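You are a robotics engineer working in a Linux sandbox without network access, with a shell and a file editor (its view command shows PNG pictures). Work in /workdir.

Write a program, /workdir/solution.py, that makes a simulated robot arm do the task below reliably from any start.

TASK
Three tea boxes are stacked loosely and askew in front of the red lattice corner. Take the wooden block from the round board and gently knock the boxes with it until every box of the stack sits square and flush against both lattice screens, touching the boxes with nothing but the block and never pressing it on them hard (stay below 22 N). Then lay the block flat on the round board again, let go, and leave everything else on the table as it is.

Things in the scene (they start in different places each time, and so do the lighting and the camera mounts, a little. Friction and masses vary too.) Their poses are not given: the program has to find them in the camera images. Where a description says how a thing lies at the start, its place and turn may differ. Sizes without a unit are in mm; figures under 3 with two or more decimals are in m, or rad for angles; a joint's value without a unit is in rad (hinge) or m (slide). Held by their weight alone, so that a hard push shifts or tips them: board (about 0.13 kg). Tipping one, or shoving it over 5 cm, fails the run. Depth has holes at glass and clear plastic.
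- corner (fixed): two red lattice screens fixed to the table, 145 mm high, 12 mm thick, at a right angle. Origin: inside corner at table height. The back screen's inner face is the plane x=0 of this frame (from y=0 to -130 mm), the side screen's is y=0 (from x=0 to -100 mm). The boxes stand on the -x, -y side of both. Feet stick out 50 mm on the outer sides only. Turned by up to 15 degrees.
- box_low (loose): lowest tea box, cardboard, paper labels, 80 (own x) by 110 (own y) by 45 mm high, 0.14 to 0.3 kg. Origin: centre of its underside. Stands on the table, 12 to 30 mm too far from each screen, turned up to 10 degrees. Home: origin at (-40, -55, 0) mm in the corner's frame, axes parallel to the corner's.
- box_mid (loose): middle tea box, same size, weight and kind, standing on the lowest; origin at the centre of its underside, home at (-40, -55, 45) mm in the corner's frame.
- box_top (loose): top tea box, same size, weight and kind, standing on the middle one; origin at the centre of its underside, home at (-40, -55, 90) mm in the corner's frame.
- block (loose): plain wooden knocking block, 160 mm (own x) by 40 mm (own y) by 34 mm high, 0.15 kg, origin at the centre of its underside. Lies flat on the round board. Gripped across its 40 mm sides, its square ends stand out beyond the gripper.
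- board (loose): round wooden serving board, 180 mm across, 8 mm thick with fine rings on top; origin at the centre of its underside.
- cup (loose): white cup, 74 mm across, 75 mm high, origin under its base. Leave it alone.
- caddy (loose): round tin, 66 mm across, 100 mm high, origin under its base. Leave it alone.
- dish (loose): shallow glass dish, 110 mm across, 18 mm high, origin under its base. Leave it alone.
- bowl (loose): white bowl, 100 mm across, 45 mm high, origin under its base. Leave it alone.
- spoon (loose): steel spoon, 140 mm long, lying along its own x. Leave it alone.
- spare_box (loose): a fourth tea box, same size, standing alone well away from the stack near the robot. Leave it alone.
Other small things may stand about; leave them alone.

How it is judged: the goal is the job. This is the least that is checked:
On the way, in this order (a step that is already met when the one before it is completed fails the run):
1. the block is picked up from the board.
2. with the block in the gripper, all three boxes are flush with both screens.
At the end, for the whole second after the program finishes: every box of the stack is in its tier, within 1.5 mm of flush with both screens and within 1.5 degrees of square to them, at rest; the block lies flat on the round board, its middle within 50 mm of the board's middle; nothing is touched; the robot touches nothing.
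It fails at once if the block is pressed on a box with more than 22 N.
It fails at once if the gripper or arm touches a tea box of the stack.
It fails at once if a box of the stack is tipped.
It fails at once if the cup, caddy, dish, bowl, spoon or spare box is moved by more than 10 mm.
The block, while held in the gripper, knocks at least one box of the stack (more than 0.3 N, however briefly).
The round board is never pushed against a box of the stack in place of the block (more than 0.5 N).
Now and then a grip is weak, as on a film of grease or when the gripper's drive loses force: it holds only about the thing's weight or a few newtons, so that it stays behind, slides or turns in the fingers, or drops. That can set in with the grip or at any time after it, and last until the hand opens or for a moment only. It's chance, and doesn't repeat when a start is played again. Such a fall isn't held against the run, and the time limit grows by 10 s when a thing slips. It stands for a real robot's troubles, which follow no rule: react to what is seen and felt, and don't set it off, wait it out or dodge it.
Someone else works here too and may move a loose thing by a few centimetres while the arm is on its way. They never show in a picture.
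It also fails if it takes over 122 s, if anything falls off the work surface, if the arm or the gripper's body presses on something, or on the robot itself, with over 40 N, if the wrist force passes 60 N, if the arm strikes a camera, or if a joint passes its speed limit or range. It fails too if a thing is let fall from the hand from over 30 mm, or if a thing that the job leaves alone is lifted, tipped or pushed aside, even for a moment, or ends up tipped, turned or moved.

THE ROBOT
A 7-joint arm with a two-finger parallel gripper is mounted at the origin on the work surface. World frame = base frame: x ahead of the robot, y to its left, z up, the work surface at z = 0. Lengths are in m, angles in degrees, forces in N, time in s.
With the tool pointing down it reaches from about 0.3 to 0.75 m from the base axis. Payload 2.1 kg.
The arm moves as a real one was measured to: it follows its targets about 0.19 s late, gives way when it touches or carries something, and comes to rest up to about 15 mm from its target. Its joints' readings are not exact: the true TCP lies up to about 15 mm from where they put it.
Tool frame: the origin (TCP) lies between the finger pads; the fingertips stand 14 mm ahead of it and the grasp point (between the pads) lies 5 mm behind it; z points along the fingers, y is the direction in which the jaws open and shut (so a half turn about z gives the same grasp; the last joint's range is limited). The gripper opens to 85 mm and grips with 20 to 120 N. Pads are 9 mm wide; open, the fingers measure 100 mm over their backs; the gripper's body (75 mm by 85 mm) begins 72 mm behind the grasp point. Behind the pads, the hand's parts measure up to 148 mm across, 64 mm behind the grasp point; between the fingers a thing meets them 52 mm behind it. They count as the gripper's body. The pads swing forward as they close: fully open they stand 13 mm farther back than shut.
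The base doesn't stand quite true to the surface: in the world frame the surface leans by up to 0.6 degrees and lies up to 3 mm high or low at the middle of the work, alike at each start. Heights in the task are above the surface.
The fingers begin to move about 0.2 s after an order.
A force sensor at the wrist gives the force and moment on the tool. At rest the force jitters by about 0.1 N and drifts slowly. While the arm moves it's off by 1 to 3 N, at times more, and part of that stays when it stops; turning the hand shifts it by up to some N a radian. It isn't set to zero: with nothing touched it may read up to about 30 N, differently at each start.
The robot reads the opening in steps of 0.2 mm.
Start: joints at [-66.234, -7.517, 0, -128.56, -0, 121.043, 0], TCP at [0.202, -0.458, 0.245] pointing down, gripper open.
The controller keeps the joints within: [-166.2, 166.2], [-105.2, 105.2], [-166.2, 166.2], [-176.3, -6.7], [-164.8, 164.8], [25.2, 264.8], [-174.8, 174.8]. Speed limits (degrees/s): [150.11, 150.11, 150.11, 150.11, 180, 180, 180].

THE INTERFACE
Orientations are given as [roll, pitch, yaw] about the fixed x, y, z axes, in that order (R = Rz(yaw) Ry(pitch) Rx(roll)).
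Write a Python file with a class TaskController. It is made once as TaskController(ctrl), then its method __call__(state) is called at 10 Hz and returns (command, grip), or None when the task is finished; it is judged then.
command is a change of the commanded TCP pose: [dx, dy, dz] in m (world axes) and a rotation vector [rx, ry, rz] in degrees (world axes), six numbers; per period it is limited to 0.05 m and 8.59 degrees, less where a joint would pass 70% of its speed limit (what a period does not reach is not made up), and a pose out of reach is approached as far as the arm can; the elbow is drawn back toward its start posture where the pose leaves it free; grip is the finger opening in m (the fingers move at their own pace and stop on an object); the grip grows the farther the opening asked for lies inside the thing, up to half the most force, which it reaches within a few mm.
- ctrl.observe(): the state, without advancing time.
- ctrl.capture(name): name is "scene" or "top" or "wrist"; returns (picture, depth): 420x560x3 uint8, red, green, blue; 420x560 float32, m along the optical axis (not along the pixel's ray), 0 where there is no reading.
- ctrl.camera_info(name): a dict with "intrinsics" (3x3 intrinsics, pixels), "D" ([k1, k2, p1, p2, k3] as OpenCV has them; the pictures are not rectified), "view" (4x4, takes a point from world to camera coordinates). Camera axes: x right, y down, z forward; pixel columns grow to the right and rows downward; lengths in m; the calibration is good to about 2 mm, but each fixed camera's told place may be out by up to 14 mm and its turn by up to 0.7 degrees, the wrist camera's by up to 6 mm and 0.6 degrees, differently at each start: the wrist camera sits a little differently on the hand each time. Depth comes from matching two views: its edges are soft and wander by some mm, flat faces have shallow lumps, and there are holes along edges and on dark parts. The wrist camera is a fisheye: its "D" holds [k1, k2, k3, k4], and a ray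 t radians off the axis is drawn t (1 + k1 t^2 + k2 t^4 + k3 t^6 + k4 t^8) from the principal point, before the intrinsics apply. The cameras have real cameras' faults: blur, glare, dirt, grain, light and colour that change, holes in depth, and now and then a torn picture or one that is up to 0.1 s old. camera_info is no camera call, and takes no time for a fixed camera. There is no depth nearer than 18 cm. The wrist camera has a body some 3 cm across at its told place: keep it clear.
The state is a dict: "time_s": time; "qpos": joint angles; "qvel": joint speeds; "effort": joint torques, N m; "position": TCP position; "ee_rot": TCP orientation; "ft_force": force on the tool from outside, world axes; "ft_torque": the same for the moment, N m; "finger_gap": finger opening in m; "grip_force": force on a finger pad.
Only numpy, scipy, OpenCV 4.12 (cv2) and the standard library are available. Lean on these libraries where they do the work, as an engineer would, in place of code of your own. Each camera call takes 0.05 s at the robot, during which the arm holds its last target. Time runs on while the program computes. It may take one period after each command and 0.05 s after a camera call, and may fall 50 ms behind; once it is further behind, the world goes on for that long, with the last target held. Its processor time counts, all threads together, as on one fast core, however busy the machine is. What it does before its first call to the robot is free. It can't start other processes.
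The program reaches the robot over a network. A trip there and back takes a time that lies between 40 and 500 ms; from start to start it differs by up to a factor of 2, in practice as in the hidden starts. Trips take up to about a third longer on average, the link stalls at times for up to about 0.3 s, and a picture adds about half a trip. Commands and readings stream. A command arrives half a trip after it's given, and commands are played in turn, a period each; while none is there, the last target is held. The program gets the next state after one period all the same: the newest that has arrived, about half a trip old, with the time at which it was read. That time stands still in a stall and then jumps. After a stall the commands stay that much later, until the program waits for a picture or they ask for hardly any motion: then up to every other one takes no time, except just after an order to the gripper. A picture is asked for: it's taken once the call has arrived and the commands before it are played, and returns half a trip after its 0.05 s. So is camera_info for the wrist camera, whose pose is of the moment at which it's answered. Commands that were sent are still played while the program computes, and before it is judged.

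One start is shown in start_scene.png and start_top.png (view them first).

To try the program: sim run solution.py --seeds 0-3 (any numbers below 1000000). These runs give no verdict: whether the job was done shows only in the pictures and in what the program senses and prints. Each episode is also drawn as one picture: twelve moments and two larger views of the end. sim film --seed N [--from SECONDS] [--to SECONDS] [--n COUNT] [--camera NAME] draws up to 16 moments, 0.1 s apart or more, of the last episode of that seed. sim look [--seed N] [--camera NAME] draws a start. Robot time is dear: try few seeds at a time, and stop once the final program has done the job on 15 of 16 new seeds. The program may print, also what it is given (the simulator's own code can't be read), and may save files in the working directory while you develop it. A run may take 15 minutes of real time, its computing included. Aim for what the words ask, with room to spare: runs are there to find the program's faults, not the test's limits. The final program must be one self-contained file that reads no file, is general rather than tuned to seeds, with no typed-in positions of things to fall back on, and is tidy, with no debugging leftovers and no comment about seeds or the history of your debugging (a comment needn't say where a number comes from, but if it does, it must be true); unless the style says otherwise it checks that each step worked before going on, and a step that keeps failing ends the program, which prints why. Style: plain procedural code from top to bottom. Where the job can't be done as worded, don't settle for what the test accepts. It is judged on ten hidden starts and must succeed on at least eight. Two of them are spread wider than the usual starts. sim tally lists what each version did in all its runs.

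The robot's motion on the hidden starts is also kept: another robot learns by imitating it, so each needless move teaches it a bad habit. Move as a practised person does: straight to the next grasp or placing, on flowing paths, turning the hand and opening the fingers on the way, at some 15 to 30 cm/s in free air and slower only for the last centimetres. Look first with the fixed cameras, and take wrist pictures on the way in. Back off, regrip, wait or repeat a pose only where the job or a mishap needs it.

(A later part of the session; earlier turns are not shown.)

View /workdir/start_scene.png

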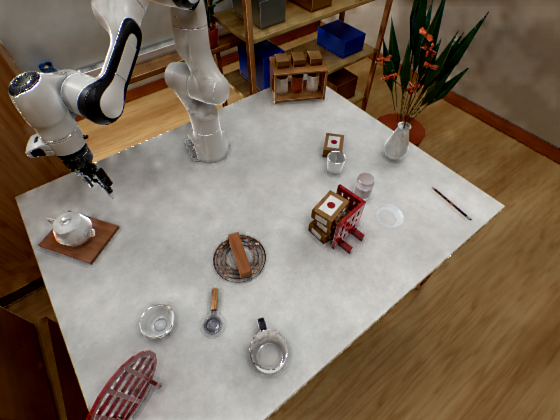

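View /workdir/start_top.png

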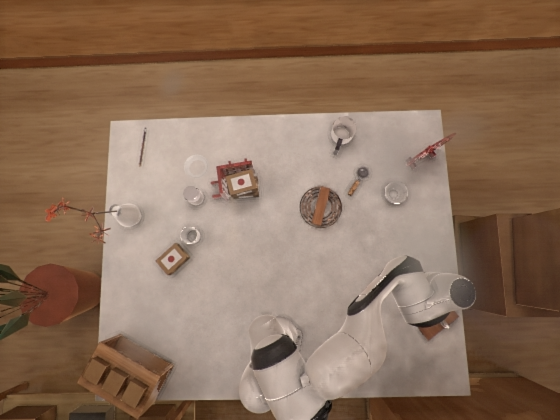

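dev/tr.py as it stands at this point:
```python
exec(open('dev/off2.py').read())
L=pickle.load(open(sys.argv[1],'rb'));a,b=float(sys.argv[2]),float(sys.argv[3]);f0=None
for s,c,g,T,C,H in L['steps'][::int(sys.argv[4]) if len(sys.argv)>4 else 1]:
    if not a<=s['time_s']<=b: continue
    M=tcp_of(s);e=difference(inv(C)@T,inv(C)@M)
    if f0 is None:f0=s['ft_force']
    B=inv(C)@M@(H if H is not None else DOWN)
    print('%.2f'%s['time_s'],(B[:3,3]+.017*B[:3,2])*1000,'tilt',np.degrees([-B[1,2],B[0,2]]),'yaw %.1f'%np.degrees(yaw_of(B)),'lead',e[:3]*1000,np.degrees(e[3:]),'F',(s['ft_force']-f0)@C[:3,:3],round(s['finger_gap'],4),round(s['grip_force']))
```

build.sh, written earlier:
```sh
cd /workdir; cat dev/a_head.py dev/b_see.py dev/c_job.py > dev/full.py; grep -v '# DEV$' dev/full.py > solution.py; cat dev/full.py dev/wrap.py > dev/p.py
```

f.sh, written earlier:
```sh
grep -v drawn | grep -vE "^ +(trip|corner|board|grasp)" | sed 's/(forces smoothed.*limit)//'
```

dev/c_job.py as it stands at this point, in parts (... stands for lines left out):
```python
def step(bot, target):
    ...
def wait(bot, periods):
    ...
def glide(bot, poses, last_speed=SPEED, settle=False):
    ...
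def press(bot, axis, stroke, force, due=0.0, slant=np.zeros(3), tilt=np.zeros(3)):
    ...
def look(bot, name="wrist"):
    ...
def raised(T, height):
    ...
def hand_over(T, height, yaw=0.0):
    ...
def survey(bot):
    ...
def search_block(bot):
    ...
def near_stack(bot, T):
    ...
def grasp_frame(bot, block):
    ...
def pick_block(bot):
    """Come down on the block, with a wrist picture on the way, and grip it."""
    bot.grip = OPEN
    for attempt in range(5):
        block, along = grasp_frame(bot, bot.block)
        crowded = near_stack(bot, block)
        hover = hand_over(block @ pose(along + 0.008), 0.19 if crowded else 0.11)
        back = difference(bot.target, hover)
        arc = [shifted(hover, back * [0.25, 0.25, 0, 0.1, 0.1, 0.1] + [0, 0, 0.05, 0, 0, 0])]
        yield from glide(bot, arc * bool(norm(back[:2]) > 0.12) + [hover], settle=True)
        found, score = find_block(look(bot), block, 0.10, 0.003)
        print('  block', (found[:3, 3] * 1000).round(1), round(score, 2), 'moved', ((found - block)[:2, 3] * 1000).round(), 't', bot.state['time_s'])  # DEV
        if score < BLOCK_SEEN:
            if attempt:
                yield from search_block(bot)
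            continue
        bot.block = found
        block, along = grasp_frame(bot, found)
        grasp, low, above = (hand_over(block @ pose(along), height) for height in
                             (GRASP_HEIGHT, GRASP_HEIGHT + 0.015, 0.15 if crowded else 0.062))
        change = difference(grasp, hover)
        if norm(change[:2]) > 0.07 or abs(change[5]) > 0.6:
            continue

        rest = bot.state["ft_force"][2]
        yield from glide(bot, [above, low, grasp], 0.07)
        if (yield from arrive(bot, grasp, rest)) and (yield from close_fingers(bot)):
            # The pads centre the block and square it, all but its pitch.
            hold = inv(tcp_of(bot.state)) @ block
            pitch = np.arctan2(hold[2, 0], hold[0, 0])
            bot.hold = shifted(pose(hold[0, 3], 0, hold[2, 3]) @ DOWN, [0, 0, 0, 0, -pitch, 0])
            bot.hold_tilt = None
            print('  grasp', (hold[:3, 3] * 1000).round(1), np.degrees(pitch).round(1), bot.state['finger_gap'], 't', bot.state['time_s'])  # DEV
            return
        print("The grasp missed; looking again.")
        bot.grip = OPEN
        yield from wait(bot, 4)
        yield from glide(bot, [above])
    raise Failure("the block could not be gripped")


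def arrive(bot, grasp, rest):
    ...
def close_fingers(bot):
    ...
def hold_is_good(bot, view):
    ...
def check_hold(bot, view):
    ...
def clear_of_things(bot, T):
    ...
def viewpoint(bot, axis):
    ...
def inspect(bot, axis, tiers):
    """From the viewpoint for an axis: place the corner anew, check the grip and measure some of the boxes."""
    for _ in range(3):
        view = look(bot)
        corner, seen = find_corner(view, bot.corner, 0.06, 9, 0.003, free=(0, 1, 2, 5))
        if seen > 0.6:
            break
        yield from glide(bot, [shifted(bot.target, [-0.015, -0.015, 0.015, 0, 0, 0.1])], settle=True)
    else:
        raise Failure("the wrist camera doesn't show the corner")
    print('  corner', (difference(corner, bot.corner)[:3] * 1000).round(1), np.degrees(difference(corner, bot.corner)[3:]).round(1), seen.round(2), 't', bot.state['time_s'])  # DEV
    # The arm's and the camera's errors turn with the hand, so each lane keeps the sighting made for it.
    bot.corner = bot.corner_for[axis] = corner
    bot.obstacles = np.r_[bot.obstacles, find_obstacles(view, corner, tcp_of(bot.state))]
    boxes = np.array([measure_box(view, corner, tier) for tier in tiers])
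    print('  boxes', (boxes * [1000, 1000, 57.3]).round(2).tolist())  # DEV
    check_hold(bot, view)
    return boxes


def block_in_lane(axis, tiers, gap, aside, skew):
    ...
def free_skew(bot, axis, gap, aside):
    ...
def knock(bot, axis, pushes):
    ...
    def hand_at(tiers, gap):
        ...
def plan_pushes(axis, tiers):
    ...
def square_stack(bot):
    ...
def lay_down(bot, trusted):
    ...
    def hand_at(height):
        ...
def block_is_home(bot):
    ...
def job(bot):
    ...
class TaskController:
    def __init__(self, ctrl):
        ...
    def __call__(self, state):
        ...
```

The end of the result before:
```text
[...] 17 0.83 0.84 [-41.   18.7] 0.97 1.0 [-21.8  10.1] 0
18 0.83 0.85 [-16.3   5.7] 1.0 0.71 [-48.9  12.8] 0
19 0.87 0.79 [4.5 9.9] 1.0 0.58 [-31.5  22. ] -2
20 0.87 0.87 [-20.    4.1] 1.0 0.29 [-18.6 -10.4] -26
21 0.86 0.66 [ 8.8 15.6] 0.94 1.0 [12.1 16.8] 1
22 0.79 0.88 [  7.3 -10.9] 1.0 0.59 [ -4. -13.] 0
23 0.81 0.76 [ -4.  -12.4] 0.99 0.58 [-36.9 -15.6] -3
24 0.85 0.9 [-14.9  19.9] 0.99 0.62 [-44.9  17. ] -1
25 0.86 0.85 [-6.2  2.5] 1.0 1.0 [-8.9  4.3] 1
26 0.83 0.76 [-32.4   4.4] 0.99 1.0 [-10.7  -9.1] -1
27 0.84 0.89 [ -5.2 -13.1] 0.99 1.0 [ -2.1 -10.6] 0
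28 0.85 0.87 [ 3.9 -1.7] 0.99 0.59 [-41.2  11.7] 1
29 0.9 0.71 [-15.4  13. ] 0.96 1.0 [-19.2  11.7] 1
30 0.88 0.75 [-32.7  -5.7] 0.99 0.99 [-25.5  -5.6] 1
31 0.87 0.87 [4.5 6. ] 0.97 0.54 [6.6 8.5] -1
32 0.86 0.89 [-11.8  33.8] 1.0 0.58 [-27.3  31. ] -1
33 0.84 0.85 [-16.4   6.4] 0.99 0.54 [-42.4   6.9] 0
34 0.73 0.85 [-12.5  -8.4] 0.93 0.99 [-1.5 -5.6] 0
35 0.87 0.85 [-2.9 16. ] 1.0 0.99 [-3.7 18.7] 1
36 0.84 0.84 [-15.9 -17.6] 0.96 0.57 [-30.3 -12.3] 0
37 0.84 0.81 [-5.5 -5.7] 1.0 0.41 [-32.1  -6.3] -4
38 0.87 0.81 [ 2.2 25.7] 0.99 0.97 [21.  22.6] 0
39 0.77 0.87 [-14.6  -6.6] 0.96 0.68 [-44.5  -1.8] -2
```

```bash
cd /workdir; sed -i 's/pose(along + 0.008)/pose(along + 0.018)/; s/find_corner(view, bot.corner, 0.06, 9/find_corner(view, bot.corner, 0.075, 9/' dev/c_job.py
sed -i 's|^        hover = hand_over(block @ pose(along + 0.018)|        # A little past the middle, so that the hand does not hide the block'"'"'s far end.\n&|' dev/c_job.py; sh dev/build.sh
sim run dev/p.py --seeds 9,14,24,33 > dev/o.txt; sh dev/f.sh < dev/o.txt
mk(){ sed "s/^FAULT=None/FAULT=$2/" dev/p.py > dev/$1.py; }
mk fa "('drop',6.3,.06)"; mk fb "('drop',14.0,.06)"; mk fc "('weak',9.0,.0398)"; mk fd "('weak',18.5,.0398)"
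for x in fa:5 fb:6 fc:7 fd:8; do sim run dev/${x%:*}.py --seeds ${x#*:} | sh dev/f.sh; done
```

```text
seed 9: ran (37.29 s, 0.05 s of it while the program computed)
  peaks : {'wrist_N': 14.57, 'joint_speed': 0.47}
  printed:
      block [ 309.1 -345.2    9.9] 0.88 moved [ -8. -20.] t 3.1
      boxes [[29.82, 15.15, 5.29]]
      hold [-0.6  3.6 -0. ] [-0.  -4.7  0.5] 0.98 True
      push 1 (1, 2) skew 0.0 gap 56 past 0.8 True t 11.75
      push 1 (0, 1) skew 0.0 gap 56 past 0.9 True t 16.25
      boxes [[32.99, 0.34, -0.02]]
      hold [ 4.5  3.8 -0.2] [-0.1 -9.6  0.8] 0.82 True
      push 0 (0, 1) skew 0.0 gap 56 past -0.8 True t 22.5
      push 0 (1, 2) skew 0.0 gap 47 past -2.0 True t 26.2083
      boxes [[-0.36, 0.52, -0.06], [-0.24, -0.12, 0.56], [-0.36, 0.17, -0.15]]
      hold [ 4.7  3.7 -0.1] [ -0.  -10.3   0.8] 0.85 True
    All three boxes are flush and square.
      hold [-1.   5.8 -0. ] [-0.   2.8 -0.7] 0.7 True
      down -8.7 True t 34.1083
      home 5 0.92 0.59 t 35.8667
    The block is back on its board.
    LOG /workdir/logs/15091_28332.pkl
seed 14: ran (63.66 s, 0.06 s of it while the program computed)
  peaks : {'wrist_N': 16.97, 'joint_speed': 0.46}
  printed:
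      block [ 442.2 -351.5   11.3] 0.95 moved [  6. -24.] t 3.075
      boxes [[18.18, 16.92, 0.2]]
      hold [ 3.4  2.2 -0. ] [ 0.  -5.2  1.6] 0.92 True
      push 1 (1, 2) skew 0.0 gap 56 past -1.9 True t 10.6083
      push 1 (0, 1) skew 0.0 gap 56 past -1.3 True t 14.7
      boxes [[22.43, 0.66, 0.31]]
      hold [2.2 2.3 0. ] [ 0.  -4.1  1.1] 1.0 True
      push 0 (0, 1) skew 0.0 gap 56 past 0.4 True t 21.4167
      push 0 (1, 2) skew 0.0 gap 36 past -0.9 True t 25.0333
      boxes [[1.31, 0.4, 0.91], [1.34, 0.41, 0.83], [0.62, 0.6, 0.08]]
      hold [ 2.1  2.3 -0. ] [ 0.  -4.   1.1] 1.0 True
    Not flush yet; gaps to the back and side screen in mm: [[1.3, 0.4], [1.3, 0.4], [0.6, 0.6]]
      push 0 (0, 1) skew 0.0 gap 22 past -3.5 True t 30.6583
      boxes [[0.94, 0.54, 0.55], [1.23, 0.44, 0.65], [0.43, 0.71, -0.03]]
      hold [ 2.   2.4 -0. ] [ 0.  -4.   1.2] 1.0 True
    Not flush yet; gaps to the back and side screen in mm: [[0.9, 0.5], [1.2, 0.4], [0.4, 0.7]]
      push 0 (0, 1) skew 0.0 gap 22 past -3.4 True t 36.4833
      boxes [[0.74, 0.65, 0.46], [0.99, 0.41, 0.5], [0.34, 0.59, -0.04]]
      hold [ 2.   2.3 -0. ] [ 0.  -3.8  1.1] 1.0 True
    Not flush yet; gaps to the back and side screen in mm: [[0.7, 0.6], [1.0, 0.4], [0.3, 0.6]]
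    At 39.0 s the block may sit askew in the fingers; gripping it anew.
      down -1.5 True t 44.0333
      block [ 440.7 -365.8   10.6] 0.92 moved [ 1. -2.] t 46.2583
      boxes [[0.32, 0.6, 0.52]]
      hold [ 2.1  2.4 -0. ] [ 0.  -3.3  1.1] 1.0 True
      push 0 (0, 1) skew 0.0 gap 22 past -1.9 True t 53.8917
      boxes [[0.67, 0.54, 0.32], [0.86, 0.32, 0.4], [0.38, 0.41, -0.25]]
      hold [ 1.9  2.3 -0. ] [ 0.  -3.6  1.1] 1.0 True
    All three boxes are flush and square.
      hold [1.7 2.1 0. ] [-0.  -2.8  0.8] 0.9 True
      down -1.2 True t 60.4417
      home 3 0.87 0.62 t 62.1833
    The block is back on its board.
    LOG /workdir/logs/15121_28333.pkl
seed 24: ran (17.55 s)
  peaks : {'wrist_N': 11.93, 'joint_speed': 0.46}
  printed:
      block [ 454.  -334.4    9.1] 0.81 moved [  9. -35.] t 3.075
      boxes [[12.88, 29.46, 1.9]]
      hold [ 1.4 -2.5  0. ] [-0.   1.3  1. ] 0.98 True
      push 1 (1, 2) skew 0.0 gap 56 past -2.0 True t 10.3
      push 1 (0, 1) skew 0.0 gap 56 past -0.2 True t 14.0
      boxes [[2.65, 0.81, 0.72]]
      hold [-0.6 -2.4  0. ] [-0.   0.8  1.2] 1.0 True
    Stopping: there is no room for the block beside the stack
    LOG /workdir/logs/15071_28335.pkl
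seed 33: ran (40.7 s, 0.05 s of it while the program computed)
  peaks : {'wrist_N': 13.38, 'joint_speed': 0.44}
  printed:
      block [ 438.6 -327.1    8.7] 0.89 moved [  3. -11.] t 3.3583
      boxes [[28.59, 15.83, 4.85]]
      hold [ 3.2  1.1 -0. ] [ 0.  -2.9  0.6] 1.0 True
      push 1 (1, 2) skew 0.0 gap 56 past 1.6 True t 11.7583
      push 1 (0, 1) skew 0.0 gap 56 past 7.3 False t 16.5583
      hold [1.  1.3 0. ] [ 0.  -1.9  0.6] 1.0 True
      push 1 (0, 1) skew 0.0 gap 21 past 6.6 True t 20.6083
      boxes [[20.49, 0.24, 0.28]]
      hold [ 1.2  0.8 -0. ] [ 0.  -2.9  0.3] 1.0 True
      push 0 (0, 1) skew -12.0 gap 56 past -2.2 True t 27.55
      push 0 (1, 2) skew -12.0 gap 34 past -2.6 True t 30.75
      boxes [[0.04, 0.15, 0.04], [0.33, 0.14, 0.18], [-0.07, 0.36, -0.33]]
      hold [ 1.1  0.8 -0. ] [ 0.  -2.8  0.3] 1.0 True
    All three boxes are flush and square.
      hold [1.4 0.2 0. ] [-0.  -3.  -0.1] 0.92 True
      down -1.2 True t 37.3417
      home 5 0.79 0.61 t 39.1917
    The block is back on its board.
    LOG /workdir/logs/15095_28334.pkl
4 run
seed 5: ran (102.88 s, 0.15 s of it while the program computed)
  peaks : {'wrist_N': 15.95, 'joint_speed': 0.42}
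  printed:
      block [ 452.5 -252.9    7.4] 0.87 moved [ 7. -7.] t 3.0333
    INJECT ('drop', 6.3, 0.06) 6.3333
      boxes [[21.94, 12.75, 6.28]]
      hold [ 1.6  1.1 -0.5] [-0.  -2.1 -0.6] 0.65 True
    At 7.8 s the block has left the fingers; gripping it anew.
      block [ 621.7 -226.4    7.6] 0.81 moved [ 2. -0.] t 11.175
      boxes [[22.29, 5.23, 6.33]]
      hold [-2.  -2.1 -0.4] [-0.  -2.2 -0.8] 0.5 True
      push 1 (1, 2) skew 0.0 gap 56 past -1.8 True t 18.0583
      push 1 (0, 1) skew 0.0 gap 56 past 7.7 False t 22.15
      hold [-0.1 -2.5  0. ] [-0.  -1.  -1.4] 0.45 True
      hold [-0.2 -2.5  0. ] [-0.  -0.7 -1.5] 0.45 True
    At 24.1 s the block is out of place in the fingers; gripping it anew.
      down -9.3 True t 29.2583
      block [ 457.9 -248.9   13.1] 0.85 moved [-1. -3.] t 31.4333
      boxes [[24.58, 2.59, 4.22]]
      hold [-4.  -3.5  0. ] [ 0.1  2.5 -3.1] 0.42 True
      hold [-2.3 -3.1 -0.1] [ 0.  -0.3 -2. ] 0.48 True
    At 35.7 s the block is out of place in the fingers; gripping it anew.
      down -25.6 True t 39.825
      block [ 457.7 -246.2   13.1] 0.84 moved [-1.  0.] t 41.9917
      boxes [[24.27, 2.99, 4.36]]
      hold [-0.4 -2.4 -0.4] [-0.  -1.4 -0.5] 0.62 True
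      push 1 (0, 1) skew 0.0 gap 56 past 0.2 True t 49.275
      boxes [[24.42, 3.57, 4.6]]
      hold [ 5.2 -0.1  0.3] [ -0.1 -14.   -0.5] 0.62 True
      hold [ 1.1 -0.1 -0. ] [-0.  -3.7 -0.7] 0.6 True
      push 0 (0, 1) skew 0.0 gap 56 past -4.7 True t 55.2167
      push 0 (1, 2) skew 0.0 gap 38 past -4.3 True t 58.3083
      boxes [[0.73, 1.09, -0.17], [0.96, 1.14, -0.21], [0.0, 3.39, 0.04]]
      hold [ 4.  -1.4 -0.1] [ -0.2 -12.8  -1.5] 0.6 True
      hold [-7.2 -1.2  0.2] [ 0.1 10.7 -2.1] 0.4 False
    At 60.8 s the block is out of place in the fingers; gripping it anew.
      down -9.2 True t 65.5833
      block [ 454.5 -250.    13.2] 0.88 moved [-2. -4.] t 67.7583
      boxes [[0.17, 0.69, -0.02], [0.51, 0.89, -0.48], [-0.24, 3.15, -0.29]]
      hold [ 6.8  0.1 -0. ] [ -0.  -18.6   0.4] 0.45 False
      hold [7.2 0.1 0. ] [  0.  -18.6   0.4] 0.48 False
    At 72.1 s the block is out of place in the fingers; gripping it anew.
      down -8.2 True t 76.7667
      block [ 454.2 -248.9   13.2] 0.88 moved [-2. -4.] t 78.95
      boxes [[1.12, 1.12, 0.32], [1.22, 1.02, 0.35], [0.11, 3.51, 0.18]]
      hold [-4.5  0.6  0.1] [-0.1  5.6  0.9] 0.62 True
    Not flush yet; gaps to the back and side screen in mm: [[1.1, 1.1], [1.2, 1.0], [0.1, 3.5]]
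      push 1 (1, 2) skew 0.0 gap 22 past -3.9 True t 85.575
      push 1 (0, 1) skew 0.0 gap 22 past -1.7 True t 89.075
      boxes [[0.26, 0.41, 0.22]]
      hold [-1.1  0.5 -0.7] [-0.   2.3  1. ] 0.55 True
      push 0 (0, 1) skew 0.0 gap 22 past -5.6 True t 94.175
      boxes [[0.18, 0.1, 0.45], [0.27, 0.09, 0.35], [-0.09, 0.21, 0.0]]
      hold [-6.6  0.4  0.3] [-0.1 10.1  0.8] 0.55 True
    All three boxes are flush and square.
      hold [-0.4  0.5 -0. ] [-0.   0.1  1. ] 0.68 True
      down -6.8 True t 99.8167
      home 8 0.78 0.66 t 101.3833
    The block is back on its board.
    LOG /workdir/logs/15254_31804.pkl
1 run
seed 6: ran (45.72 s, 0.07 s of it while the program computed)
  peaks : {'wrist_N': 14.62, 'joint_speed': 0.46}
  printed:
      block [ 423.1 -385.1   15. ] 0.9 moved [ 4. -6.] t 2.85
      boxes [[29.92, 11.91, 5.01]]
      hold [ 3.4  2.7 -0. ] [ 0.  -2.4  1. ] 0.85 True
      push 1 (1, 2) skew 0.0 gap 56 past -1.8 True t 10.625
    INJECT ('drop', 14.0, 0.06) 14.0167
      push 1 (0, 1) skew 0.0 gap 56 past -2.4 True t 14.4167
    At 15.0 s the block has left the fingers; gripping it anew.
      block [ 650.7 -183.1   10.5] 0.89 moved [ 2. -1.] t 18.2667
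      boxes [[23.34, 1.42, 0.69]]
      hold [-6.5  2.8 -0. ] [-0.  -2.   0.3] 0.98 True
      push 0 (0, 1) skew 0.0 gap 56 past -1.7 True t 26.8417
      push 0 (1, 2) skew 0.0 gap 37 past -0.9 True t 30.0333
      boxes [[-0.42, 1.41, 0.3], [-0.33, 0.92, 0.05], [-0.58, 0.3, -0.12]]
      hold [ 1.   2.7 -0. ] [-0.  -5.3  0.2] 0.82 True
    Not flush yet; gaps to the back and side screen in mm: [[-0.4, 1.4], [-0.3, 0.9], [-0.6, 0.3]]
      push 1 (0, 1) skew 0.0 gap 22 past -2.7 True t 35.7167
      boxes [[-0.14, 0.4, 0.09], [0.31, 0.13, 0.43], [0.07, 0.28, -0.41]]
      hold [ 1.   3.  -0.1] [-0.  -5.6  0.6] 0.9 True
    All three boxes are flush and square.
      hold [ 0.7  2.9 -0. ] [-0.  -4.6  0.4] 0.78 True
      down -3.1 True t 42.1667
      home 7 0.89 0.65 t 44.2417
    The block is back on its board.
    LOG /workdir/logs/15323_1493.pkl
1 run
seed 7: ran (55.15 s, 0.12 s of it while the program computed)
  peaks : {'wrist_N': 12.42, 'joint_speed': 0.46}
  printed:
      block [ 486.4 -259.    12.1] 0.92 moved [  6. -11.] t 3.55
      boxes [[25.53, 21.87, 0.86]]
      hold [ 2.4 -0.5 -0. ] [ 0.  -4.1  1.3] 0.92 True
    INJECT ('weak', 9.0, 0.0398) 9.0583
      push 1 (1, 2) skew 0.0 gap 56 past 0.9 True t 11.7667
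      push 1 (0, 1) skew 0.0 gap 56 past 6.5 False t 15.9583
      hold [ 9.  -0.9  0. ] [ 0.  -1.4  0.8] 0.98 True
      hold [ 9.1 -0.9 -0. ] [ 0.  -1.5  0.8] 0.98 True
    At 18.2 s the block is out of place in the fingers; gripping it anew.
      down -1.9 True t 24.425
      block [ 486.4 -257.5   11.7] 0.92 moved [ -2. -12.] t 26.75
      boxes [[17.69, 0.45, 0.19]]
      hold [-1.6 -0.8 -0. ] [ 0.  -3.2  1. ] 1.0 True
      push 1 (0, 1) skew 0.0 gap 56 past 2.1 True t 34.8833
      boxes [[18.2, 0.54, -0.32]]
      hold [ 4.4 -0.6  0. ] [ 0.  -3.1  0.9] 0.82 True
      push 0 (0, 1) skew 0.0 gap 56 past -2.6 True t 41.0917
      push 0 (1, 2) skew 0.0 gap 32 past -1.3 True t 44.3917
      boxes [[0.46, 0.16, 0.5], [0.82, 0.74, 0.54], [0.16, 0.71, -0.16]]
      hold [ 4.6 -0.7 -0. ] [-0.  -3.7  0.9] 0.92 True
    All three boxes are flush and square.
      hold [ 4.7 -0.7 -0. ] [ 0.  -3.8  0.9] 0.82 True
      down -1.9 True t 51.2833
      home 3 0.91 0.67 t 53.625
    The block is back on its board.
    LOG /workdir/logs/15394_2611.pkl
1 run
seed 8: ran (49.18 s)
  peaks : {'wrist_N': 12.0, 'joint_speed': 0.52}
  printed:
      block [ 385.5 -323.    10. ] 0.93 moved [ 4. -2.] t 3.1583
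      boxes [[26.56, 26.44, -1.63]]
      hold [ 3.2 -0.5 -0. ] [ 0.  -3.1  1.6] 1.0 True
      push 1 (1, 2) skew 0.0 gap 56 past 0.7 True t 11.0083
      push 1 (0, 1) skew 0.0 gap 56 past 1.7 True t 15.2083
      boxes [[24.71, 0.2, -0.03]]
      hold [ 1.9 -0.6 -0. ] [ 0.  -3.4  1.4] 1.0 True
    INJECT ('weak', 18.5, 0.0398) 18.5667
      push 0 (0, 1) skew 0.0 gap 56 past 2.0 True t 22.1667
      push 0 (1, 2) skew 0.0 gap 39 past 5.2 True t 26.3667
      boxes [[0.02, 0.22, 0.47], [0.58, 0.37, 0.07], [0.02, 0.21, -0.27]]
      hold [-3.4 -1.2 -0. ] [-0.  -5.2 -0. ] 0.98 True
      hold [-3.4 -1.2 -0. ] [-0.  -5.4  0. ] 0.98 True
    At 28.9 s the block is out of place in the fingers; gripping it anew.
      down -2.3 True t 34.5917
      block [ 368.4 -319.     9.8] 0.92 moved [-6. -1.] t 36.8417
      boxes [[-0.56, -0.18, 0.36], [0.06, -0.18, 0.27], [-0.16, -0.1, -0.0]]
      hold [ 2.8 -0.8  0. ] [ 0.  -3.2  0.4] 1.0 True
    All three boxes are flush and square.
      hold [ 1.7 -0.8 -0. ] [-0.  -3.3  0.4] 0.98 True
      down -2.0 True t 46.0083
      home 5 0.88 0.64 t 47.75
    The block is back on its board.
    LOG /workdir/logs/15445_3826.pkl
1 run
```

```bash
cd /workdir; python3 dev/tr.py logs/15091_28332.pkl 10.2 16.8 2; cat > dev/t11.py <<'E'
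exec(open('dev/t8.py').read())
t=[]
for f,idx in (('logs/15095_28334.pkl',(1,4)),('logs/14812_21941.pkl',(1,)),('logs/15121_28333.pkl',(3,4)),('logs/15091_28332.pkl',(3,))):
    L=pickle.load(open(f,'rb'))
    for i,(p,v,C,H) in enumerate(views(L)):
        if i not in idx:continue
        c,s=find_corner(v,C,.075,9,.003,(0,1,2,5));print(f,i,s,P(c,v.table))
        t.append(draw(v,p['img'],[(c,CORNER_EDGES)],apply(c,[-.04,-.06,.1]),80,4))
grid(t,3)
L=pickle.load(open('logs/15071_28335.pkl','rb'))
im=np.zeros((600,600,3),np.uint8)
for i,(p,v,C,H) in enumerate(views(L)):
    if i==0: continue
    c,s=find_corner(v,C,.075,9,.003,(0,1,2,5));o=find_obstacles(v,c,tcp_of(p['st']))
    for q in o: cv2.circle(im,(int(200-q[1]*1500),int(-q[0]*1500-100)),1,[(255,0,0),(0,255,0)][i-1],-1)
    m=(o[:,0]<-.2)&(o[:,0]>-.45)&(abs(o[:,1]+.05)<.1);print(np.percentile(o[m],[0,1,99,100],axis=0)*1000)
p=L['pics'][0];cam=make_camera('top',L['info']['top']);v=make_view(cam,cam.pose,p['img'],p['depth']);c,s=find_corner(v,pose(.5),.45,27,.005)
for q in find_obstacles(v,c,pose(.45,-.33)): cv2.circle(im,(int(200-q[1]*1500),int(-q[0]*1500-100)),1,(0,0,255),-1)
cv2.rectangle(im,(200,-100),(365,20),(255,255,255));cv2.imwrite('dev/b.png',im)
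E
python3 dev/t11.py
```

View /workdir/dev/a.png

View /workdir/dev/b.png

```text
10.36 [ -66.7 -209.3   91.7] tilt [-0.4  0.7] yaw -89.1 lead [-0.1 27.6  8.9] [ 0.  -1.5 -1.7] F [0. 0. 0.] 0.0371 66
10.55 [ -65.1 -204.6   92.2] tilt [-0.7  0.5] yaw -89.3 lead [-1.7 30.3  8.7] [ 0.4 -1.3 -1.5] F [-0.3 -0.4  0.5] 0.0371 66
10.76 [ -63.7 -197.4   92.8] tilt [-0.9  0.3] yaw -89.6 lead [-3.1 30.3  8.3] [ 0.9 -1.2 -1.4] F [-0.1 -1.8  0.9] 0.0371 66
10.96 [ -63.1 -190.5   93.2] tilt [-1.1  0.1] yaw -89.7 lead [-3.7 29.4  8. ] [ 1.3 -1.  -1.3] F [ 0.2 -2.5  0.8] 0.0371 66
11.16 [ -64.  -187.4   93.6] tilt [-1.3  0.1] yaw -89.7 lead [-3.1 28.1  7.7] [ 1.7 -1.1 -1.4] F [-0.9 -3.2  0.5] 0.0371 66
11.35 [ -64.3 -185.8   94. ] tilt [-1.5  0.1] yaw -89.8 lead [-3.1 30.3  7.3] [ 2.3 -1.  -1.3] F [-0.4 -5.5  0.3] 0.0371 66
11.55 [ -64.5 -185.7   94.2] tilt [-1.6  0. ] yaw -89.9 lead [-3.3 30.3  7.1] [ 2.7 -1.  -1.2] F [-0.1 -6.3  0.5] 0.0371 66
11.75 [ -64.4 -185.1   94.2] tilt [-1.5 -0. ] yaw -90.1 lead [-3.5 27.   7. ] [ 2.8 -0.9 -1. ] F [-0.1 -7.7  0. ] 0.0371 66
11.95 [ -64.9 -185.    93.9] tilt [-1.4 -0. ] yaw -90.4 lead [-3.3  1.   6.1] [ 2.2 -0.6 -0.4] F [ 0.  -7.9 -0.2] 0.0371 66
12.15 [ -65.3 -185.1   93.6] tilt [-1.2 -0. ] yaw -90.7 lead [ -3.  -40.9   0.4] [ 1.5 -0.2  0.5] F [-0.2 -7.1 -0.3] 0.0371 66
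12.36 [ -65.9 -185.7   93.3] tilt [-0.9 -0. ] yaw -91.1 lead [ -2.6 -59.1 -18.7] [ 1.5 -0.   1. ] F [-0.2 -0.8  0.2] 0.0371 66
12.56 [ -67.8 -196.1   92.8] tilt [-0.7  0. ] yaw -90.7 lead [ -0.7 -50.1 -38. ] [ 2.  -0.   0.7] F [ 0.4  3.1 -0.1] 0.0371 66
12.75 [ -75.5 -230.1   88.7] tilt [-0.9  0.4] yaw -90.5 lead [  7.4 -11.6 -37.7] [ 2.4 -0.4  0.5] F [-0.4  0.3 -0.5] 0.0371 66
12.95 [ -81.9 -249.9   71.4] tilt [-0.3  1.2] yaw -90.4 lead [ 14.6  17.2 -20.4] [ 1.8 -1.2  0.4] F [-1.   0.7  0.4] 0.0371 66
13.15 [ -82.  -248.8   50.9] tilt [0.3 1.4] yaw -90.3 lead [15.4 22.7  0.1] [ 1.2 -1.4  0.3] F [-1.1  1.2 -0.5] 0.0371 66
13.36 [ -80.1 -243.6   45. ] tilt [0.5 1.5] yaw -90.0 lead [15.7 26.4  6.1] [ 1.1 -1.7 -0. ] F [-0.8  1.  -0.3] 0.0371 66
13.55 [ -76.8 -234.9   46.1] tilt [0.6 1.3] yaw -89.3 lead [14.8 26.8  5. ] [ 1.1 -1.7 -0.8] F [-0.1  2.1  0.2] 0.0371 66
13.76 [ -74.8 -227.2   46.4] tilt [0.7 1.2] yaw -88.8 lead [14.9 28.1  4.7] [ 1.1 -1.8 -1.4] F [-0.2  1.6 -0.4] 0.0371 66
13.96 [ -72.1 -219.7   46.8] tilt [0.9 1. ] yaw -88.7 lead [14.  29.6  4.1] [ 1.1 -1.7 -1.8] F [-0.2  1.1 -0.3] 0.0371 66
14.15 [ -69.4 -211.    47.3] tilt [1.  0.8] yaw -88.7 lead [12.9 29.9  3.5] [ 1.  -1.7 -2. ] F [-0.4  1.6  0.4] 0.0371 66
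14.36 [ -66.6 -201.6   47.8] tilt [1.1 0.5] yaw -88.9 lead [11.5 29.5  2.7] [ 1.  -1.5 -2. ] F [ 0.5  1.4 -0.2] 0.0371 66
14.56 [ -64.3 -194.7   48.3] tilt [1.1 0.3] yaw -89.0 lead [10.1 27.1  1.9] [ 1.3 -1.4 -2. ] F [-0.6 -2.8 -0.1] 0.0371 66
14.76 [ -63.6 -194.2   48.4] tilt [1.1 0.2] yaw -89.2 lead [ 9.6 34.4  1.4] [ 1.6 -1.3 -1.9] F [-1.4 -4.8 -0.1] 0.0371 66
14.96 [ -63.  -192.    48.4] tilt [1.1 0.2] yaw -89.4 lead [ 9.2 37.3  1. ] [ 1.7 -1.3 -1.9] F [-1.6 -5.6 -0.1] 0.0371 66
15.15 [ -62.7 -188.9   48.1] tilt [1.1 0.2] yaw -89.4 lead [ 9.2 35.6  0.9] [ 1.8 -1.4 -2. ] F [-1.6 -6.1  0.5] 0.0371 66
15.35 [ -62.4 -183.6   47.4] tilt [1.1 0.3] yaw -89.4 lead [ 9.3 35.9  1.4] [ 2.  -1.5 -2. ] F [-2.5 -8.2 -0. ] 0.0371 66
15.56 [ -62.4 -183.6   47.4] tilt [1.  0.3] yaw -89.6 lead [ 9.3 35.1  1.2] [ 2.1 -1.5 -2. ] F [-3.  -7.9  1.1] 0.0371 66
15.76 [ -62.3 -183.3   47.4] tilt [1.  0.3] yaw -89.7 lead [ 9.3 39.2  1. ] [ 2.4 -1.6 -1.9] F [ -3.3 -10.1   1. ] 0.0371 66
15.96 [ -62.3 -183.2   47.3] tilt [1.  0.3] yaw -89.8 lead [ 9.4 39.2  0.8] [ 2.5 -1.6 -1.8] F [-3.  -9.9  1.4] 0.0371 66
16.15 [ -62.3 -183.2   47.3] tilt [0.9 0.3] yaw -89.8 lead [ 9.3 40.2  0.7] [ 2.7 -1.7 -1.9] F [ -3.7 -10.7   1.8] 0.0371 66
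16.35 [ -62.3 -183.1   47.2] tilt [0.9 0.3] yaw -89.8 lead [ 7.4 28.8  1. ] [ 2.4 -1.5 -1.6] F [ -4.  -11.2   2.3] 0.0371 66
16.55 [ -62.3 -183.1   47.1] tilt [0.9 0.3] yaw -89.8 lead [-2.3 -6.2  4.4] [ 1.3 -0.8  0.4] F [ -3.9 -11.6   2.8] 0.0371 66
16.76 [ -62.3 -183.3   47.1] tilt [0.9 0.3] yaw -89.8 lead [-29.3 -26.4  20. ] [ 0.3 -0.4  8.7] F [-3.  -9.   1.5] 0.0371 66
logs/15095_28334.pkl 1 0.7681159420289855 [632.2  45.2  -1.4   0.    0.   -6.5]
logs/15095_28334.pkl 4 1.0 [629.8  54.4   0.2  -0.   -0.   -6.5]
logs/14812_21941.pkl 1 0.6811594202898551 [632.9  52.3  -2.   -0.   -0.   -6.4]
logs/15121_28333.pkl 3 0.9565217391304348 [640.4  19.9  -0.7   0.    0.   10.9]
logs/15121_28333.pkl 4 0.9710144927536232 [640.3  20.   -0.7   0.   -0.   11. ]
logs/15091_28332.pkl 3 0.9565217391304348 [693.8 202.6   0.1   0.    0.    9. ]
[[-447.  -128.2   22.6]
 [-377.2 -127.7   24.9]
 [-295.4  -48.4  100.4]
 [-294.3  -24.4  101.8]]
[[-376.3 -127.1   22.4]
 [-376.2 -125.9   24. ]
 [-296.3  -47.5   99.6]
 [-295.7  -42.9  101. ]]
```

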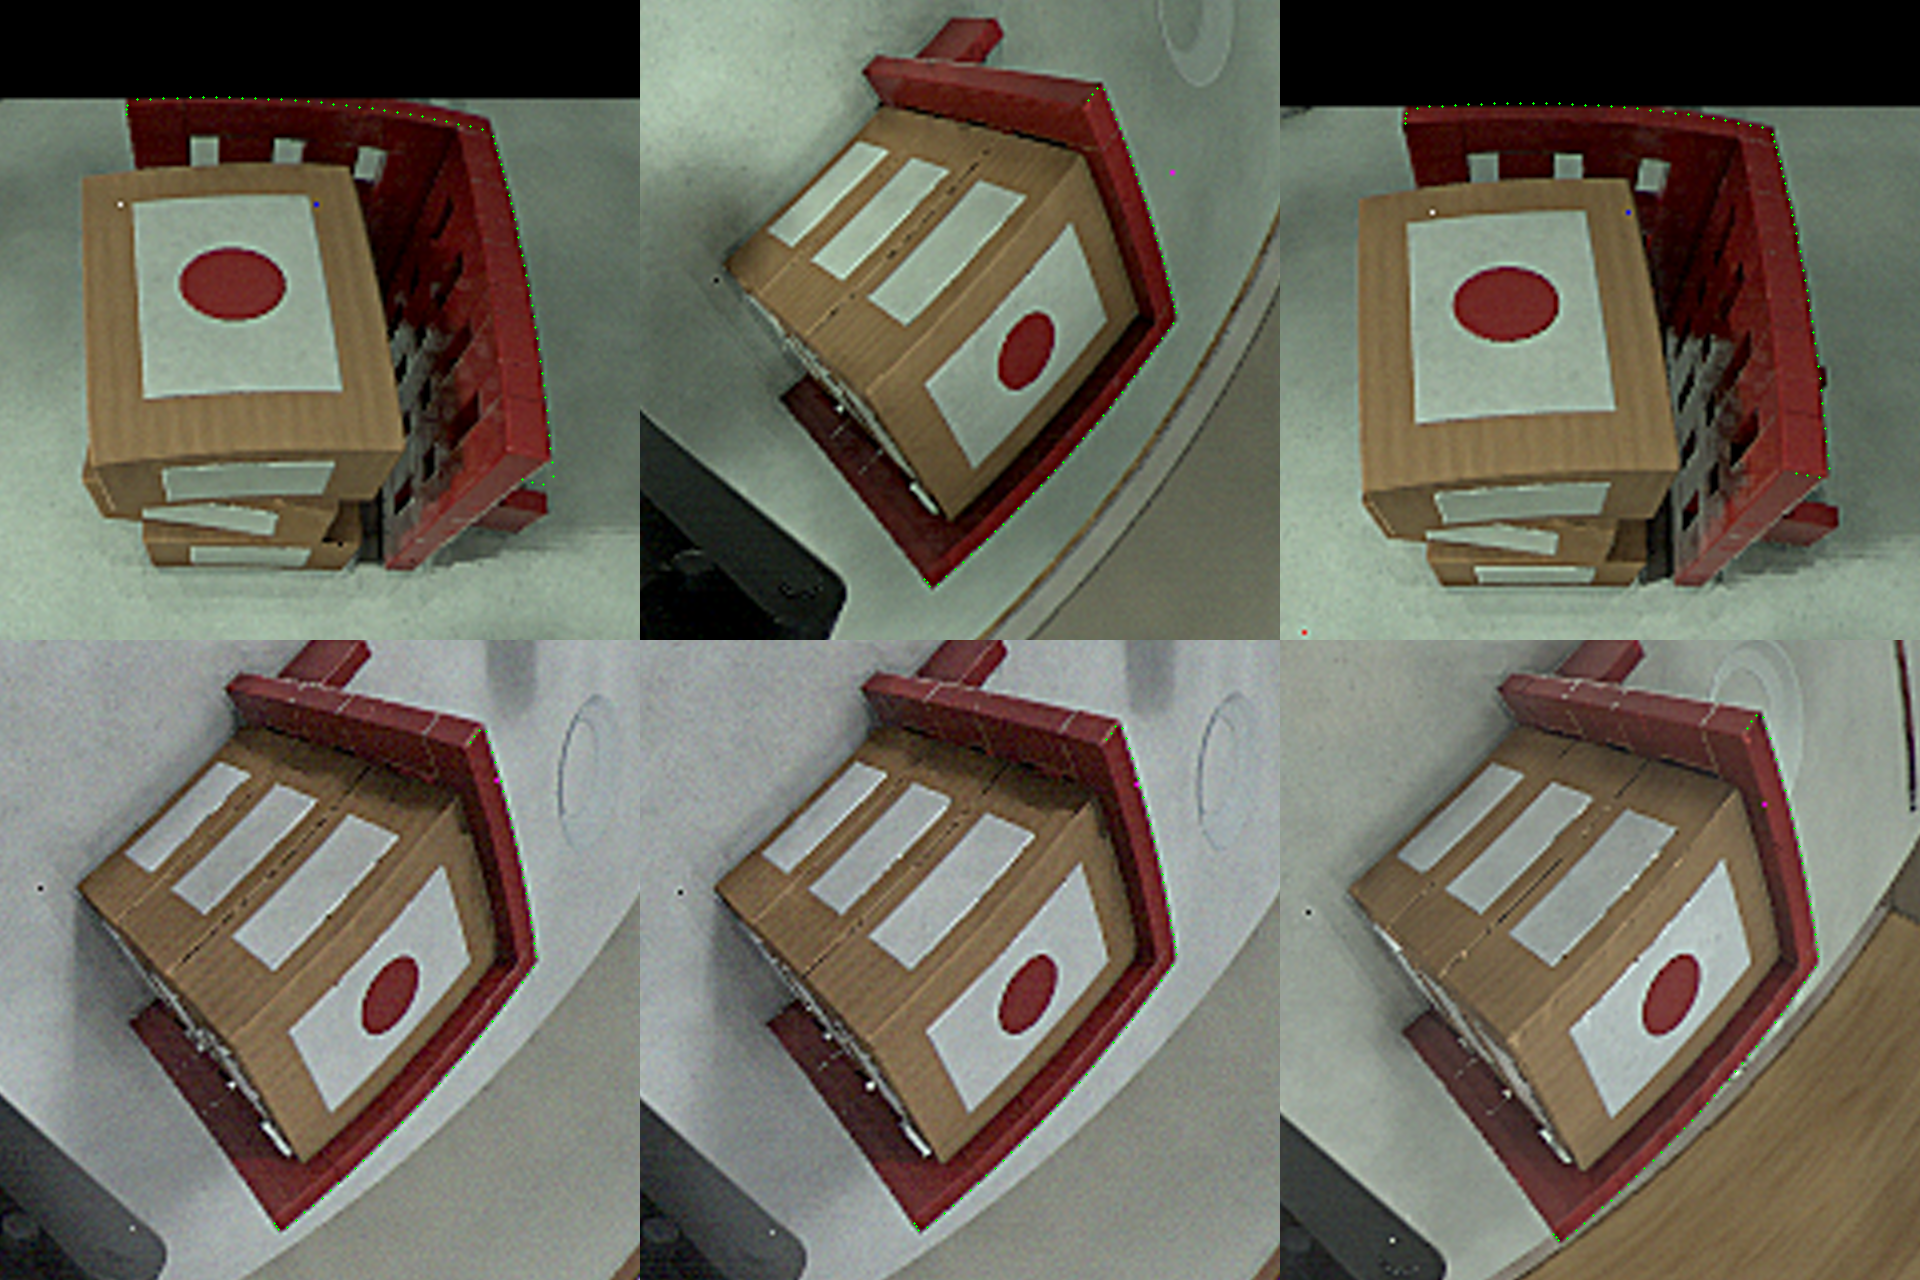

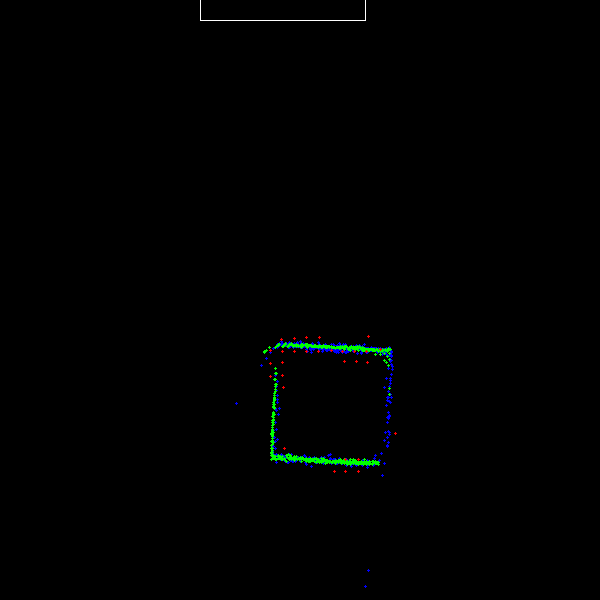

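```bash
cd /workdir; cat > dev/t12.py <<'E'
exec(open('dev/t8.py').read())
R=[]
for f in sorted(glob.glob('logs/1[45]*')):
    if f<'logs/14600':continue
    L=pickle.load(open(f,'rb'))
    if not any('All three' in o for o in L['out']):continue
    vs=[x for x in views(L) if x[3] is not None and abs(np.degrees(yaw_of(inv(x[2])@tcp_of(x[0]['st'])))+45)<8 and norm((inv(x[2])@tcp_of(x[0]['st']))[:2,3]+.2)<.04]
    p,v,C,H=vs[-1]
    c,s=find_corner(v,C,.075,9,.003,(0,1,2,5))
    def g(c,e,tier,free=(0,1,5)):
        home=c@pose(-.04,-.055,tier*.045);b,_=fit_edges(v,-v.brown,e,home,free,reaches=(5,3,2));return -(inv(home)@b)[:3,3]*1000
    def allg(c): return np.r_[g(c,FRONT_LABEL_EDGES,0)[:2],g(c,FRONT_LABEL_EDGES,1)[:2],g(c,FRONT_LABEL_EDGES,2)[:2],g(c,TOP_LABEL_EDGES,2)[:2]]
    A=allg(c)
    both=np.r_[FRONT_LABEL_EDGES,TOP_LABEL_EDGES]
    c2=c
    for k in range(2):
        dz=-g(c2,both,2,(0,1,2,5))[2]/1000;c2,_=fit_edges(v,v.red,CORNER_EDGES,c2@pose(z=dz),reaches=(3,2))
    B=allg(c2)
    c3,_=fit_edges(v,v.red,CORNER_EDGES,on_table(v,c),reaches=(3,2));Cc=allg(c3)
    print(f[5:10],A,B,Cc,P(c,v.table)[2].round(1),P(c2,v.table)[2].round(1));R.append([A,B,Cc])
np.set_printoptions(precision=2);R=np.array(R);print(R.mean(0));print(R.std(0))
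E
python3 dev/t12.py
```

```text
14628 [ 0.1  0.1 -0.   0.   0.1  0.1 -0.2  0.4] [-1.6 -0.6 -1.5 -0.8 -1.2 -0.6 -0.9 -0.4] [-0.5 -0.2 -0.5 -0.2 -0.4 -0.1 -0.4  0.2] -0.6 1.0
14630 [0.1 0.1 0.2 0.3 0.4 0.2 0.1 0.4] [-1.6 -0.8 -1.4 -0.4 -1.  -0.5 -0.7 -0.5] [-1.9 -1.1 -1.5 -0.6 -1.1 -0.6 -0.8 -0.6] -1.9 -0.2
14631 [ 0.   0.8  0.5  0.6  0.2  0.3 -0.3  0.3] [-1.3  0.2 -0.6  0.  -0.7 -0.2 -0.7 -0.2] [-0.9  0.5 -0.3  0.3 -0.4  0.1 -0.5  0. ] -0.8 0.5
14653 [-0.   0.1  0.1  0.1  0.2  0.1 -0.1  0.4] [-1.3 -0.4 -1.  -0.4 -0.7 -0.3 -0.6 -0.2] [2.5 1.5 2.5 1.2 2.1 1.  1.1 1.6] 2.4 3.7
14756 [ 0.3  0.2  0.3  0.1  0.4  0.1 -0.1  0.4] [-1.5 -1.  -1.3 -0.9 -0.9 -0.6 -0.8 -0.6] [-0.9 -0.5 -0.8 -0.5 -0.5 -0.3 -0.5 -0.3] -1.3 0.5
14762 [ 0.3  0.2  0.3  0.1  0.1  0.2 -0.1  0.3] [-1.2 -0.5 -0.9 -0.4 -1.  -0.2 -0.8 -0.3] [ 0.3  0.2  0.3  0.1  0.1  0.2 -0.1  0.3] 0.0 1.3
14763 [ 0.5  0.3  0.6  0.2  0.4 -0.   0.1  0.3] [-1.4 -0.5 -1.1 -0.4 -0.9 -0.5 -0.8 -0.4] [0.3 0.2 0.4 0.1 0.3 0.  0.1 0.3] -0.2 1.4
14769 [-0.   0.2 -0.1  0.3 -0.   0.3 -0.2  0.5] [-1.4 -0.5 -1.3 -0.5 -0.9 -0.  -0.8 -0.1] [-0.2  0.1 -0.2  0.1 -0.2  0.4 -0.3  0.5] -0.3 1.2
14799 [-0.3  0.2 -0.2  0.1 -0.1  0.1 -0.4  0.2] [-1.6 -0.5 -1.3 -0.3 -1.1 -0.3 -1.  -0.4] [1.7 1.  1.6 0.9 1.3 0.6 0.7 1.1] 1.5 2.8
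14807 [ 0.2  0.3  0.1  0.2  0.1 -0.2 -0.2  0.2] [-1.3 -0.5 -1.2 -0.3 -0.9 -0.5 -0.8 -0.6] [1.6 0.7 1.3 0.7 1.2 0.3 0.6 0.7] 1.1 2.5
14812 [ 0.3  0.1  0.3  0.5  0.1  0.1 -0.2  0.2] [-0.9 -0.7 -0.8 -0.4 -0.8 -0.5 -0.6 -0.5] [0.8 0.3 0.7 0.5 0.5 0.  0.1 0.3] 0.5 1.8
14813 [0.2 0.6 0.5 0.5 0.6 0.5 0.1 0.5] [-0.9  0.1 -0.5  0.1 -0.2  0.1 -0.3 -0.1] [-0.6  0.1 -0.3 -0.  -0.   0.1 -0.2 -0. ] -0.9 0.3
15091 [-0.4  0.5 -0.2 -0.1 -0.1  0.1 -0.4  0.2] [-1.6  0.  -1.4 -0.4 -1.1 -0.1 -0.9 -0.2] [-0.2  0.5 -0.1 -0.1 -0.   0.1 -0.2  0.2] 0.1 1.3
15095 [ 0.   0.2  0.3  0.1  0.3  0.3 -0.1  0.4] [-1.5 -0.7 -0.9 -0.5 -0.8 -0.4 -0.6 -0.4] [ 0.1  0.1  0.4  0.1  0.3  0.3 -0.1  0.4] 0.2 2.0
15121 [0.7 0.6 0.8 0.4 0.6 0.3 0.4 0.4] [-1.3 -0.3 -1.  -0.2 -0.9 -0.2 -0.6 -0.2] [0.1 0.4 0.4 0.2 0.2 0.3 0.1 0.3] -0.4 1.3
15254 [ 0.3  0.2  0.3  0.1  0.3  0.1 -0.   0.2] [-1.7 -0.7 -1.4 -0.6 -1.1 -0.4 -1.  -0.5] [-0.2 -0.1 -0.1 -0.  -0.1  0.1 -0.3  0.2] -0.4 1.3
15323 [-0.1  0.5  0.4  0.2  0.4 -0.5  0.1  0.3] [-1.5 -0.3 -1.  -0.7 -0.7 -1.  -0.5 -0.4] [-1.3 -0.2 -0.7 -0.4 -0.5 -0.7 -0.4 -0.2] -1.3 0.4
15394 [0.5 0.2 0.8 0.6 0.6 0.4 0.1 0.7] [-1.7 -0.9 -1.2 -0.4 -1.  -0.4 -0.7 -0.4] [-0.5 -0.2 -0.   0.3 -0.1  0.1 -0.2  0.4] -0.9 1.3
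15445 [-0.5 -0.1  0.2 -0.1 -0.  -0.2 -0.2 -0.1] [-1.3 -0.6 -0.6 -0.6 -0.6 -0.6 -0.4 -0.5] [-0.   0.4  0.6  0.3  0.2  0.   0.   0.3] 0.5 1.5
[[ 0.12  0.28  0.28  0.23  0.23  0.12 -0.08  0.33]
 [-1.4  -0.48 -1.07 -0.43 -0.88 -0.37 -0.71 -0.36]
 [ 0.01  0.2   0.19  0.16  0.16  0.11 -0.08  0.28]]
[[0.28 0.21 0.29 0.21 0.23 0.23 0.2  0.16]
 [0.23 0.31 0.29 0.23 0.21 0.23 0.17 0.15]
 [1.03 0.54 0.89 0.44 0.71 0.36 0.44 0.46]]
```

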